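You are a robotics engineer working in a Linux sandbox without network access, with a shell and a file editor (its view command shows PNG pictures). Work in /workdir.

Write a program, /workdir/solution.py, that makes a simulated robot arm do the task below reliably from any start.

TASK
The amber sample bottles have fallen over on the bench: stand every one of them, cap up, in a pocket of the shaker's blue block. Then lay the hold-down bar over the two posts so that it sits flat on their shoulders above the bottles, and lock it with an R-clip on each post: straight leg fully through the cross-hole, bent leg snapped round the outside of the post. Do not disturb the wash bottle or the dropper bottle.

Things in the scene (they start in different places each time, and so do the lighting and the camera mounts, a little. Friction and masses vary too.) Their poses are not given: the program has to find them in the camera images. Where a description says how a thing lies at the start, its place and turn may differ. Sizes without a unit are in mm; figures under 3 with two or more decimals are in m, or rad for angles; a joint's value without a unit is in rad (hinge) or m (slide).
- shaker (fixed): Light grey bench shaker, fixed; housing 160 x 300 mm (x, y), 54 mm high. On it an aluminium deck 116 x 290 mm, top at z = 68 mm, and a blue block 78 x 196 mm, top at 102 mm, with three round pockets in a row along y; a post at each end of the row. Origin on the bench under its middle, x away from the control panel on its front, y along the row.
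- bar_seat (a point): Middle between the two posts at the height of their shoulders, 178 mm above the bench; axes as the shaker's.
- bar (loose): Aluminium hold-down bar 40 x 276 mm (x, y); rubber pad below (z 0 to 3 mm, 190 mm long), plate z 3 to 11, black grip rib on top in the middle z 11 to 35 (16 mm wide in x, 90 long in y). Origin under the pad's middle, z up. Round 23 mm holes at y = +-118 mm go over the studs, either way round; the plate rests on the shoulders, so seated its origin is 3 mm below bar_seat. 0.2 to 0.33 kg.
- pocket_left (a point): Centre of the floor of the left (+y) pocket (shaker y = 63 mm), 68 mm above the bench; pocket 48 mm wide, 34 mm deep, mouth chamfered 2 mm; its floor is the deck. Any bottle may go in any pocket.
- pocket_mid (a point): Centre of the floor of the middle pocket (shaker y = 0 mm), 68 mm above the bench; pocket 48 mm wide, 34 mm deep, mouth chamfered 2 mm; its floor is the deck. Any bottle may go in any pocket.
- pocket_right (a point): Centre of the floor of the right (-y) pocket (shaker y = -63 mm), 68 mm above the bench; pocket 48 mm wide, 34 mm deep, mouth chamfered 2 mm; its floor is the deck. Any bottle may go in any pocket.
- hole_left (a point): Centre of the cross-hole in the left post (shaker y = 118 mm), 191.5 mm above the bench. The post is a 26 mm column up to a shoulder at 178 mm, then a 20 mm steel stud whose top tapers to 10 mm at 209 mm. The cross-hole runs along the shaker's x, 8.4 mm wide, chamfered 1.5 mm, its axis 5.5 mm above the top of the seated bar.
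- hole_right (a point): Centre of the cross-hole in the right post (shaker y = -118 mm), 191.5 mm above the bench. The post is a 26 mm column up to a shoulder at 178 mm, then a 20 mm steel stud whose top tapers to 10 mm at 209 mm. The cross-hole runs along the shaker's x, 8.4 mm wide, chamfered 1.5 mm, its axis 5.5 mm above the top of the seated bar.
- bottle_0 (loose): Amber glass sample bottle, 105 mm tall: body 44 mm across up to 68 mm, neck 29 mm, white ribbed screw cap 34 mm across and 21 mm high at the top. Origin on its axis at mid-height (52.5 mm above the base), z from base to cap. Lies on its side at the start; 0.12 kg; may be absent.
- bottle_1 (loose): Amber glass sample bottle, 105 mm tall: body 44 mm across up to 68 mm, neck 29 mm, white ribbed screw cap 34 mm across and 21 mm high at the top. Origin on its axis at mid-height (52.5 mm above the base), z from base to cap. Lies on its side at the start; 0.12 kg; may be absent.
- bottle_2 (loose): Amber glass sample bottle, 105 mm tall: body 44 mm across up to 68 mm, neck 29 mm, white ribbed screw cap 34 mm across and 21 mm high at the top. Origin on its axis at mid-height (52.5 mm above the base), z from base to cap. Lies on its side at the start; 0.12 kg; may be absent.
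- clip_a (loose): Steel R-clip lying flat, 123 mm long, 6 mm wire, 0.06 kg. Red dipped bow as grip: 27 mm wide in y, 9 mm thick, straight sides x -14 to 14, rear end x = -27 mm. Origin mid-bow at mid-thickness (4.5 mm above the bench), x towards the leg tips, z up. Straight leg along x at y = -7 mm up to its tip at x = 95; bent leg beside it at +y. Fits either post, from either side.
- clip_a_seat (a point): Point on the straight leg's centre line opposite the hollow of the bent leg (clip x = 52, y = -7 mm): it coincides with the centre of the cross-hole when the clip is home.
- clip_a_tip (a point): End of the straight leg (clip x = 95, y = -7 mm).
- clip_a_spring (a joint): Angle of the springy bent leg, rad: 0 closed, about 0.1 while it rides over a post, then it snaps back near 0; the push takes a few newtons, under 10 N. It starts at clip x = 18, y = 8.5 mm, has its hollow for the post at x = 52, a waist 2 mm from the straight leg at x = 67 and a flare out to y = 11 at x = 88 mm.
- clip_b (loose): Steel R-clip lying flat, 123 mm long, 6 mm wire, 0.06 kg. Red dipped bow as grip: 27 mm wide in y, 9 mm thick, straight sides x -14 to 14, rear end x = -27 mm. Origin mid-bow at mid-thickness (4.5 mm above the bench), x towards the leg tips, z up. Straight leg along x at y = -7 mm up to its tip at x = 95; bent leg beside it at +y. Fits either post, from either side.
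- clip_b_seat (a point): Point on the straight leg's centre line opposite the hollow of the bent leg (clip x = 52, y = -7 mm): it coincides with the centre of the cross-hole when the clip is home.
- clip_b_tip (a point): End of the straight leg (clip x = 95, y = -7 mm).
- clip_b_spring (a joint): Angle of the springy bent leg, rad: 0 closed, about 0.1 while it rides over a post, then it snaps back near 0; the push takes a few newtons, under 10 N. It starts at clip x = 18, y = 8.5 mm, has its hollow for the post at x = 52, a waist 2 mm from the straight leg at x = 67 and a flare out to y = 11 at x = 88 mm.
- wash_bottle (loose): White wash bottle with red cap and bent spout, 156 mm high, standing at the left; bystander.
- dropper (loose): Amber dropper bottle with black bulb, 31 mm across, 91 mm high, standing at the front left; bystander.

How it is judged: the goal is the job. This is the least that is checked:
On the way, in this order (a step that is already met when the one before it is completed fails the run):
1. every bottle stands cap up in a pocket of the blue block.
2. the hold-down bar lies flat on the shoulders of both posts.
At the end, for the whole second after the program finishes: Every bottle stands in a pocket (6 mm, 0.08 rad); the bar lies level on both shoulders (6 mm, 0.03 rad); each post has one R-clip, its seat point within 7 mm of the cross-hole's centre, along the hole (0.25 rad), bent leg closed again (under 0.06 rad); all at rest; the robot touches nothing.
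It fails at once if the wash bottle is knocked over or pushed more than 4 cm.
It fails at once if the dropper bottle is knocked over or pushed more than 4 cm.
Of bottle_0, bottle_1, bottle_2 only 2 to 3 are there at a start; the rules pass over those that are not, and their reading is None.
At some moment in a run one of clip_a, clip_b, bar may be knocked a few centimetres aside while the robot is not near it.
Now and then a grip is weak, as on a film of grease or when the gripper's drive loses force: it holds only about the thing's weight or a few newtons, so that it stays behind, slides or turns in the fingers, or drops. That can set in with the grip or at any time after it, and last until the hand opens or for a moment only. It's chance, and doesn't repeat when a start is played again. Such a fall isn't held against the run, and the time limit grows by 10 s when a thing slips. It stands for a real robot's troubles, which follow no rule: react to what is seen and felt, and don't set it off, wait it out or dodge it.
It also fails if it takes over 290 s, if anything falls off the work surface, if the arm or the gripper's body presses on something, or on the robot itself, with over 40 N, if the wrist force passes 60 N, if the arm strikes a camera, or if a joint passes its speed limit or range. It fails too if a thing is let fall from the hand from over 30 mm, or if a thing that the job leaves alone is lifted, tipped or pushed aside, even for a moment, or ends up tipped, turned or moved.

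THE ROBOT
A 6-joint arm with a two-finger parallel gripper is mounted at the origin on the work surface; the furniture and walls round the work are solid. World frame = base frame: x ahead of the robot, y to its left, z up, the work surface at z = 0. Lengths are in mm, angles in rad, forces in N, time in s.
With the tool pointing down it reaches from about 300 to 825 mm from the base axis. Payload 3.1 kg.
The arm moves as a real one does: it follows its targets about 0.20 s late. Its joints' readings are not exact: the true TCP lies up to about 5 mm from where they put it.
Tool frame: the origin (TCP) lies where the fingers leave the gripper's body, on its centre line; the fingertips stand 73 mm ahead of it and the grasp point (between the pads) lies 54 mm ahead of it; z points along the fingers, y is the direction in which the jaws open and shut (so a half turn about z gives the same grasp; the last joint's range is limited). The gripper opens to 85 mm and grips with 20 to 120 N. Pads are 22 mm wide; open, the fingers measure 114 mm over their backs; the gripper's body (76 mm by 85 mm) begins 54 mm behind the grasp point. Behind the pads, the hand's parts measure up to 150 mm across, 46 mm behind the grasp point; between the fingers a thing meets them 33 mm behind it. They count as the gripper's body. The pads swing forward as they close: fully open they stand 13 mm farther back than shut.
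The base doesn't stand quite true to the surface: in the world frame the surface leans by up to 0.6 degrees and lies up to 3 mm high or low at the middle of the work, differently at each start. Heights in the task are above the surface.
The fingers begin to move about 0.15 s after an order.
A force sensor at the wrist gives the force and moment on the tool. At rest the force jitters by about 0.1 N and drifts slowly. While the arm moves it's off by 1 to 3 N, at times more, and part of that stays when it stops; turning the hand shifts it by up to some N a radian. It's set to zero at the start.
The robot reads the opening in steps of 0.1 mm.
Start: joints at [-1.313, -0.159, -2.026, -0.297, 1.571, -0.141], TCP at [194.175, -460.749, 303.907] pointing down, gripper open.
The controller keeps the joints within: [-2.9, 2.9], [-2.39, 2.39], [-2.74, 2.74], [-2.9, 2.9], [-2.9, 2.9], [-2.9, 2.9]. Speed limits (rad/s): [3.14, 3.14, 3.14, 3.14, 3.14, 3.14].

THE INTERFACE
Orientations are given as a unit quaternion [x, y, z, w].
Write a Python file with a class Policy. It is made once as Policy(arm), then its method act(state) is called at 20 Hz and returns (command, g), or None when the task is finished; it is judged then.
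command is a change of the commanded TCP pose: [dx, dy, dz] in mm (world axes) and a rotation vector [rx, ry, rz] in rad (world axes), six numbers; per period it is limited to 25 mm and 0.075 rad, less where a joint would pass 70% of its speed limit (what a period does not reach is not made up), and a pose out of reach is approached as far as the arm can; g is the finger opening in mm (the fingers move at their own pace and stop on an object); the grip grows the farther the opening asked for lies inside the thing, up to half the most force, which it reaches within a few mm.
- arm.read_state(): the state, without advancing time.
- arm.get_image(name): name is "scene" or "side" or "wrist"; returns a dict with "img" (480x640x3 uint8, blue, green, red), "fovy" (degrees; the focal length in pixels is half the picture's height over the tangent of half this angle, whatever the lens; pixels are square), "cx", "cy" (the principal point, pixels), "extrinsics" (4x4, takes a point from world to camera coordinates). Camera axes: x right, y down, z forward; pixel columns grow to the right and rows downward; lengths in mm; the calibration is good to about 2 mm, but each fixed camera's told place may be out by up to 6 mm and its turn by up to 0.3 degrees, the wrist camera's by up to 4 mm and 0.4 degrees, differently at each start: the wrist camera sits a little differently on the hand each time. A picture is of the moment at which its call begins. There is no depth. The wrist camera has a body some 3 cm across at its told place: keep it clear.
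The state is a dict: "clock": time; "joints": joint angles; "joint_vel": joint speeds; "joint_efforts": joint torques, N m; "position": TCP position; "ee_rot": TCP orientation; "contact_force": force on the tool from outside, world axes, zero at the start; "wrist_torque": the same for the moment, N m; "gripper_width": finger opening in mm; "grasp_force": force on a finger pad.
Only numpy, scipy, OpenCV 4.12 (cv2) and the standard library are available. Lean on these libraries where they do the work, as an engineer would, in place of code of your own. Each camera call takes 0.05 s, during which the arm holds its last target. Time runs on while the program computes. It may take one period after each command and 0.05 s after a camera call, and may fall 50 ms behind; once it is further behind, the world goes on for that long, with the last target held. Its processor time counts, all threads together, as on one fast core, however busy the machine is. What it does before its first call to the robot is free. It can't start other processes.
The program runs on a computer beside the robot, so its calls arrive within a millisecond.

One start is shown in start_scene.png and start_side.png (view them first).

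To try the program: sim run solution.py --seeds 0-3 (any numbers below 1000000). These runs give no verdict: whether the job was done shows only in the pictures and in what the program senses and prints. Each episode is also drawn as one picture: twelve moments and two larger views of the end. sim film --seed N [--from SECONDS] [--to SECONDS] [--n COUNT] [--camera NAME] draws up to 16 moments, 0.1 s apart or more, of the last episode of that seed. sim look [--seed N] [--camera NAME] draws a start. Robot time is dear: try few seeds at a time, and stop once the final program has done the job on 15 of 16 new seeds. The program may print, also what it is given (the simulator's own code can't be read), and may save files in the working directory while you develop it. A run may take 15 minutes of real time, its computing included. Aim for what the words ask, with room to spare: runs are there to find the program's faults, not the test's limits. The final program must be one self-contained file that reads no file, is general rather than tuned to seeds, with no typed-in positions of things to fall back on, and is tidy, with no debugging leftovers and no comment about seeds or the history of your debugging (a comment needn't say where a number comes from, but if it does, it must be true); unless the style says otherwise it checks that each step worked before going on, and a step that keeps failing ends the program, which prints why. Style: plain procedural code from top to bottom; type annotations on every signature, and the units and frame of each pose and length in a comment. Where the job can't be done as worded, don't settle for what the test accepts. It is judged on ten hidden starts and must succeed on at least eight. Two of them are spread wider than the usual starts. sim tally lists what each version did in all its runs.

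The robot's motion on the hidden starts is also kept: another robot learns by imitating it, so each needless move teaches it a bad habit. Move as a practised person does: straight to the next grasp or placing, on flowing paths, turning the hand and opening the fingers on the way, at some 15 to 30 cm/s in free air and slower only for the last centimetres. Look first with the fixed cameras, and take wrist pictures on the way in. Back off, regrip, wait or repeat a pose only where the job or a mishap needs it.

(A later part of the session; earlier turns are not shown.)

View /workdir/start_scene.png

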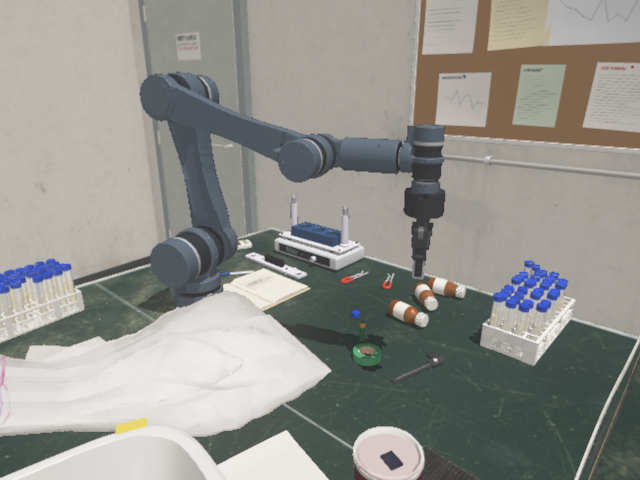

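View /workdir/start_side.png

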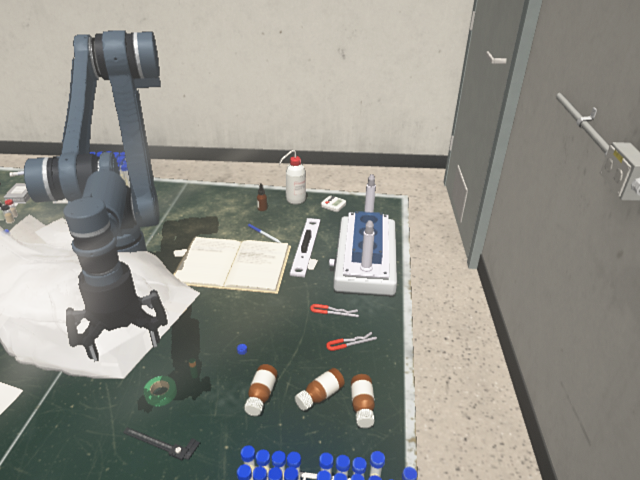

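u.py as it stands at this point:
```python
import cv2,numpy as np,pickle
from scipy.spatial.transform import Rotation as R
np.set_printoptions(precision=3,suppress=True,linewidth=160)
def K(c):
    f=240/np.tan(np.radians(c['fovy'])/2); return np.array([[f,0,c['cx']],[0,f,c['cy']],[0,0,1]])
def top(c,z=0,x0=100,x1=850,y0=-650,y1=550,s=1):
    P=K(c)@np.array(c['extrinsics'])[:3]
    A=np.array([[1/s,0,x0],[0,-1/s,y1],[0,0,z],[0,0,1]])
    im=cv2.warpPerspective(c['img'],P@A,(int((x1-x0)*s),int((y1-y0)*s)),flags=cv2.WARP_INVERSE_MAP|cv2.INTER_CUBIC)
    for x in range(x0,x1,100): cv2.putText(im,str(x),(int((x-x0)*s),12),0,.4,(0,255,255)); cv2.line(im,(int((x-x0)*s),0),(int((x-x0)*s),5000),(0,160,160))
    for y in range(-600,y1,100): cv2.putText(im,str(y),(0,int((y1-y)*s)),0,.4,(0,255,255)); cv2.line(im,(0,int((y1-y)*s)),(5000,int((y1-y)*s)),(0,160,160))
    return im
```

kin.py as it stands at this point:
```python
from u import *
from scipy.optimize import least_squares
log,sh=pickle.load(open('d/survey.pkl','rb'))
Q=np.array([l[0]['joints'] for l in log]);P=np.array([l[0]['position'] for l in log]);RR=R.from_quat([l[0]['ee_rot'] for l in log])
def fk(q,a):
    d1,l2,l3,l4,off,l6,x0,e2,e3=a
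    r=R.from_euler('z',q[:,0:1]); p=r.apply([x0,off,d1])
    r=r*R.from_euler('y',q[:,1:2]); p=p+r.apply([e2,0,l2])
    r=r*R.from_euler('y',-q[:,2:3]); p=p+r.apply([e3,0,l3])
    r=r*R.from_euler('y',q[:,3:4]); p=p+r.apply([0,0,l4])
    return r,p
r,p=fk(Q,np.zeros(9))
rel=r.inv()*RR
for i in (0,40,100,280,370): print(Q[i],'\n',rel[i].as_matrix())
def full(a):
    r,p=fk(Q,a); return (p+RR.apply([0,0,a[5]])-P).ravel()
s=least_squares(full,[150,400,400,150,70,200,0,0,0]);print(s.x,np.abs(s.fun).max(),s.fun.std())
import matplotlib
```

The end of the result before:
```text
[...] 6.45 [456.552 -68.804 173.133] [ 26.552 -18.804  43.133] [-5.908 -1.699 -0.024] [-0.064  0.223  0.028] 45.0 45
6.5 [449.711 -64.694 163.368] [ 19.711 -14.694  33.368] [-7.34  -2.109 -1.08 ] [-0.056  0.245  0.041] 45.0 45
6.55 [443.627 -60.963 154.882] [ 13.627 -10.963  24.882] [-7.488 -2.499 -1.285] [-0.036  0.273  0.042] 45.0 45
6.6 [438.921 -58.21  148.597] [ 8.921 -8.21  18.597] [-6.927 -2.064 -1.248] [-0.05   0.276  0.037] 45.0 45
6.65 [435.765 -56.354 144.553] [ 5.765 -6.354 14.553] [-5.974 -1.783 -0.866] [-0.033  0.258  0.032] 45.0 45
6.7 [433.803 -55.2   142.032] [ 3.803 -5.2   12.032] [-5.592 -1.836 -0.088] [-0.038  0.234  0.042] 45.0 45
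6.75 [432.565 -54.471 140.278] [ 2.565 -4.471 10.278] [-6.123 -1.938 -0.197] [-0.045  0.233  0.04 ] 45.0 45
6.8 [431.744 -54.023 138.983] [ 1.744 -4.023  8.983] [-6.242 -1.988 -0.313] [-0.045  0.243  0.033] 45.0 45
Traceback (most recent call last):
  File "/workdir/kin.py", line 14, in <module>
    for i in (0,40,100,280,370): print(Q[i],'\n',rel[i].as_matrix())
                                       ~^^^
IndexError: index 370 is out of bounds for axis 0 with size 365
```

```bash
cd /workdir; sed -i 's/,370)/)/; /import matplotlib/d' kin.py; python3 kin.py | tail -1; python3 -c "import matplotlib; print('mpl')"; python3 -c "
from u import *
log,sh=pickle.load(open('d/survey.pkl','rb'))
w=[c['img'] for n,s,c in sh if n=='wrist']
up=lambda im,x,y,a,b,s:cv2.resize(im[y:y+b,x:x+a],None,fx=s,fy=s,interpolation=cv2.INTER_CUBIC)
g=lambda im:(255*(im/255.)**.5).astype('uint8')
cv2.imwrite('a.png',np.vstack([g(up(w[4],0,300,640,180,3)),g(up(w[0],0,300,640,180,3)),up(w[8],0,150,640,200,3)]))
for n,s,c in sh:
  if n=='wrist':
    T=np.eye(4);T[:3,:3]=R.from_quat(s['ee_rot']).as_matrix();T[:3,3]=s['position']
    print(s['clock'],s['gripper_width'],(np.linalg.inv(T)@np.linalg.inv(c['extrinsics']))[:3,3])
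"
```

View /workdir/a.png

```text
[234.23 338.05 356.35 207.65  70.29 159.91  -0.     0.    -0.  ] 5.115907697472721e-13 1.2281689401240828e-13
0.0 85.40999999999998 [ 83.773  19.405 -70.139]
2.4 60.059999999999995 [ 83.777  19.408 -70.149]
4.05 34.06 [ 83.776  19.409 -70.148]
5.9 27.04 [ 83.772  19.413 -70.144]
7.1 44.98 [ 83.776  19.404 -70.149]
9.2 15.989999999999997 [ 83.775  19.406 -70.147]
10.45 40.04 [ 83.772  19.405 -70.143]
12.5 0.0 [ 83.777  19.41  -70.16 ]
14.2 85.02 [ 83.776  19.4   -70.149]
15.9 27.04 [ 83.777  19.407 -70.156]
17.8 27.04 [ 83.775  19.404 -70.163]
19.9 85.02 [ 83.781  19.402 -70.148]
Traceback (most recent call last):
  File "<string>", line 1, in <module>
    import matplotlib; print('mpl')
    ^^^^^^^^^^^^^^^^^
ModuleNotFoundError: No module named 'matplotlib'
```

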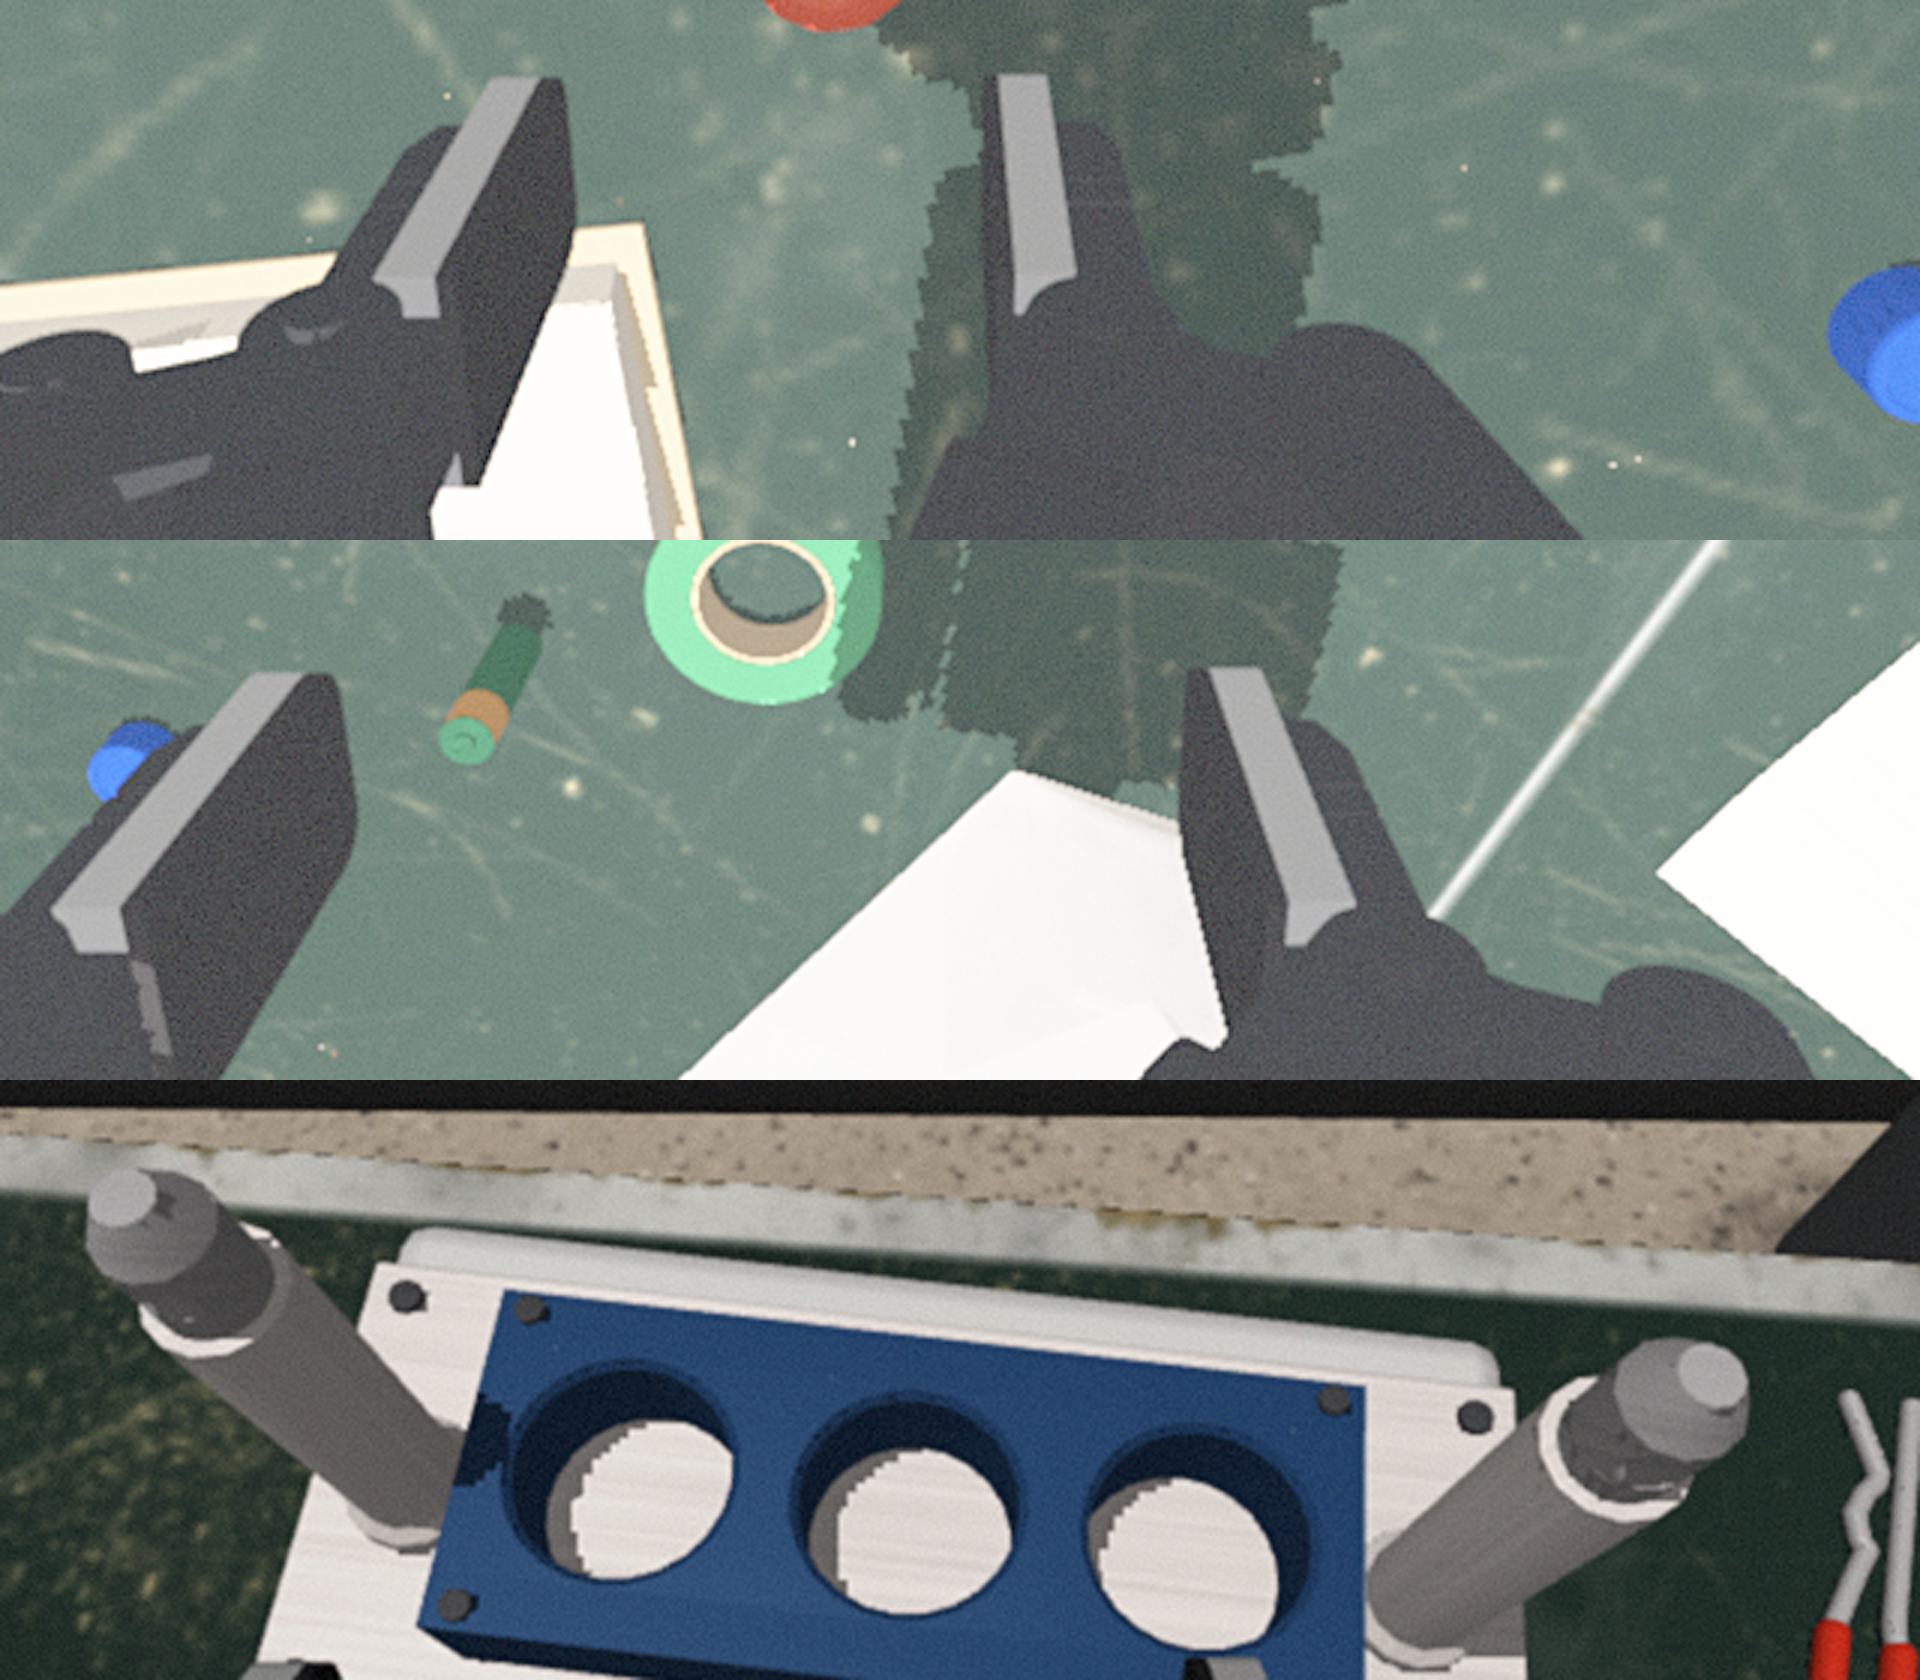

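```bash
cd /workdir; cat > probe0.py <<'E'
import pickle, os, time, hashlib
class Policy:
    def __init__(s, arm): s.arm=arm
    def act(s, st):
        d={n:s.arm.get_image(n) for n in ("scene","side","wrist")}; d['st']=st
        k=hashlib.md5(d['side']['extrinsics'].tobytes()).hexdigest()[:5]
        pickle.dump(d,open(f'd/s{k}.pkl','wb')); print(k, st['joints'].round(4))
E
sim run probe0.py --seeds 2-13 | grep -v -e peaks -e printed; python3 -c "
from u import *
log,sh=pickle.load(open('d/survey.pkl','rb'))
w=[c for n,s,c in sh if n=='wrist']
def rect(c,z,x,y,yaw,hx,hy,s):
    P=K(c)@np.array(c['extrinsics'])[:3]; a=np.radians(yaw);C,S=np.cos(a),np.sin(a)
    M=np.array([[C,-S,x],[S,C,y],[0,0,z],[0,0,1]])@np.array([[1/s,0,-hx],[0,-1/s,hy],[0,0,1]])
    im=cv2.warpPerspective(c['img'],P@M,(int(2*hx*s),int(2*hy*s)),flags=cv2.WARP_INVERSE_MAP|cv2.INTER_CUBIC)
    for u in range(-hx,hx,10):
      cv2.putText(im,str(u),(int((u+hx)*s),12),0,.35,(0,255,255))
      for v in range(-hy,hy,10): cv2.circle(im,(int((u+hx)*s),int((hy-v)*s)),1,(255,255,0),-1)
    return im
cv2.imwrite('a.png',np.vstack([rect(w[4],4.5,475,-63,-16,80,30,10),rect(w[2],22,540,-310,-60,80,40,10),rect(w[6],11,462,235,90,160,40,5)]))
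"
```

View /workdir/a.png

```text
seed 2: ran (1.45 s)
    60d1b [-1.3114 -0.1585 -2.0329 -0.2893  1.5737 -0.141 ]
seed 3: ran (1.45 s)
    dc716 [-1.3083 -0.1533 -2.0328 -0.2893  1.5742 -0.141 ]
seed 4: ran (1.45 s)
    2ef6b [-1.3149 -0.1585 -2.0264 -0.2891  1.5726 -0.141 ]
seed 5: ran (1.45 s)
    1f354 [-1.3108 -0.1532 -2.0265 -0.2891  1.5728 -0.141 ]
seed 6: ran (1.45 s)
    89a1f [-1.3148 -0.1585 -2.0329 -0.2893  1.5728 -0.141 ]
seed 7: ran (1.45 s)
    884a3 [-1.3083 -0.1533 -2.0328 -0.2894  1.5737 -0.141 ]
seed 8: ran (1.45 s)
    24618 [-1.3141 -0.1585 -2.0329 -0.2893  1.5732 -0.141 ]
seed 9: ran (1.45 s)
    77a0d [-1.3173 -0.1533 -2.0327 -0.2893  1.5724 -0.141 ]
seed 10: ran (1.45 s)
    cd861 [-1.3142 -0.1585 -2.0264 -0.2891  1.5726 -0.141 ]
seed 11: ran (1.45 s)
    52887 [-1.3125 -0.1585 -2.0329 -0.2893  1.5739 -0.141 ]
seed 12: ran (1.45 s)
    632f2 [-1.3121 -0.1585 -2.0329 -0.2893  1.5742 -0.141 ]
seed 13: ran (1.45 s)
    621da [-1.3141 -0.1585 -2.0329 -0.2893  1.573  -0.141 ]
12 run
```

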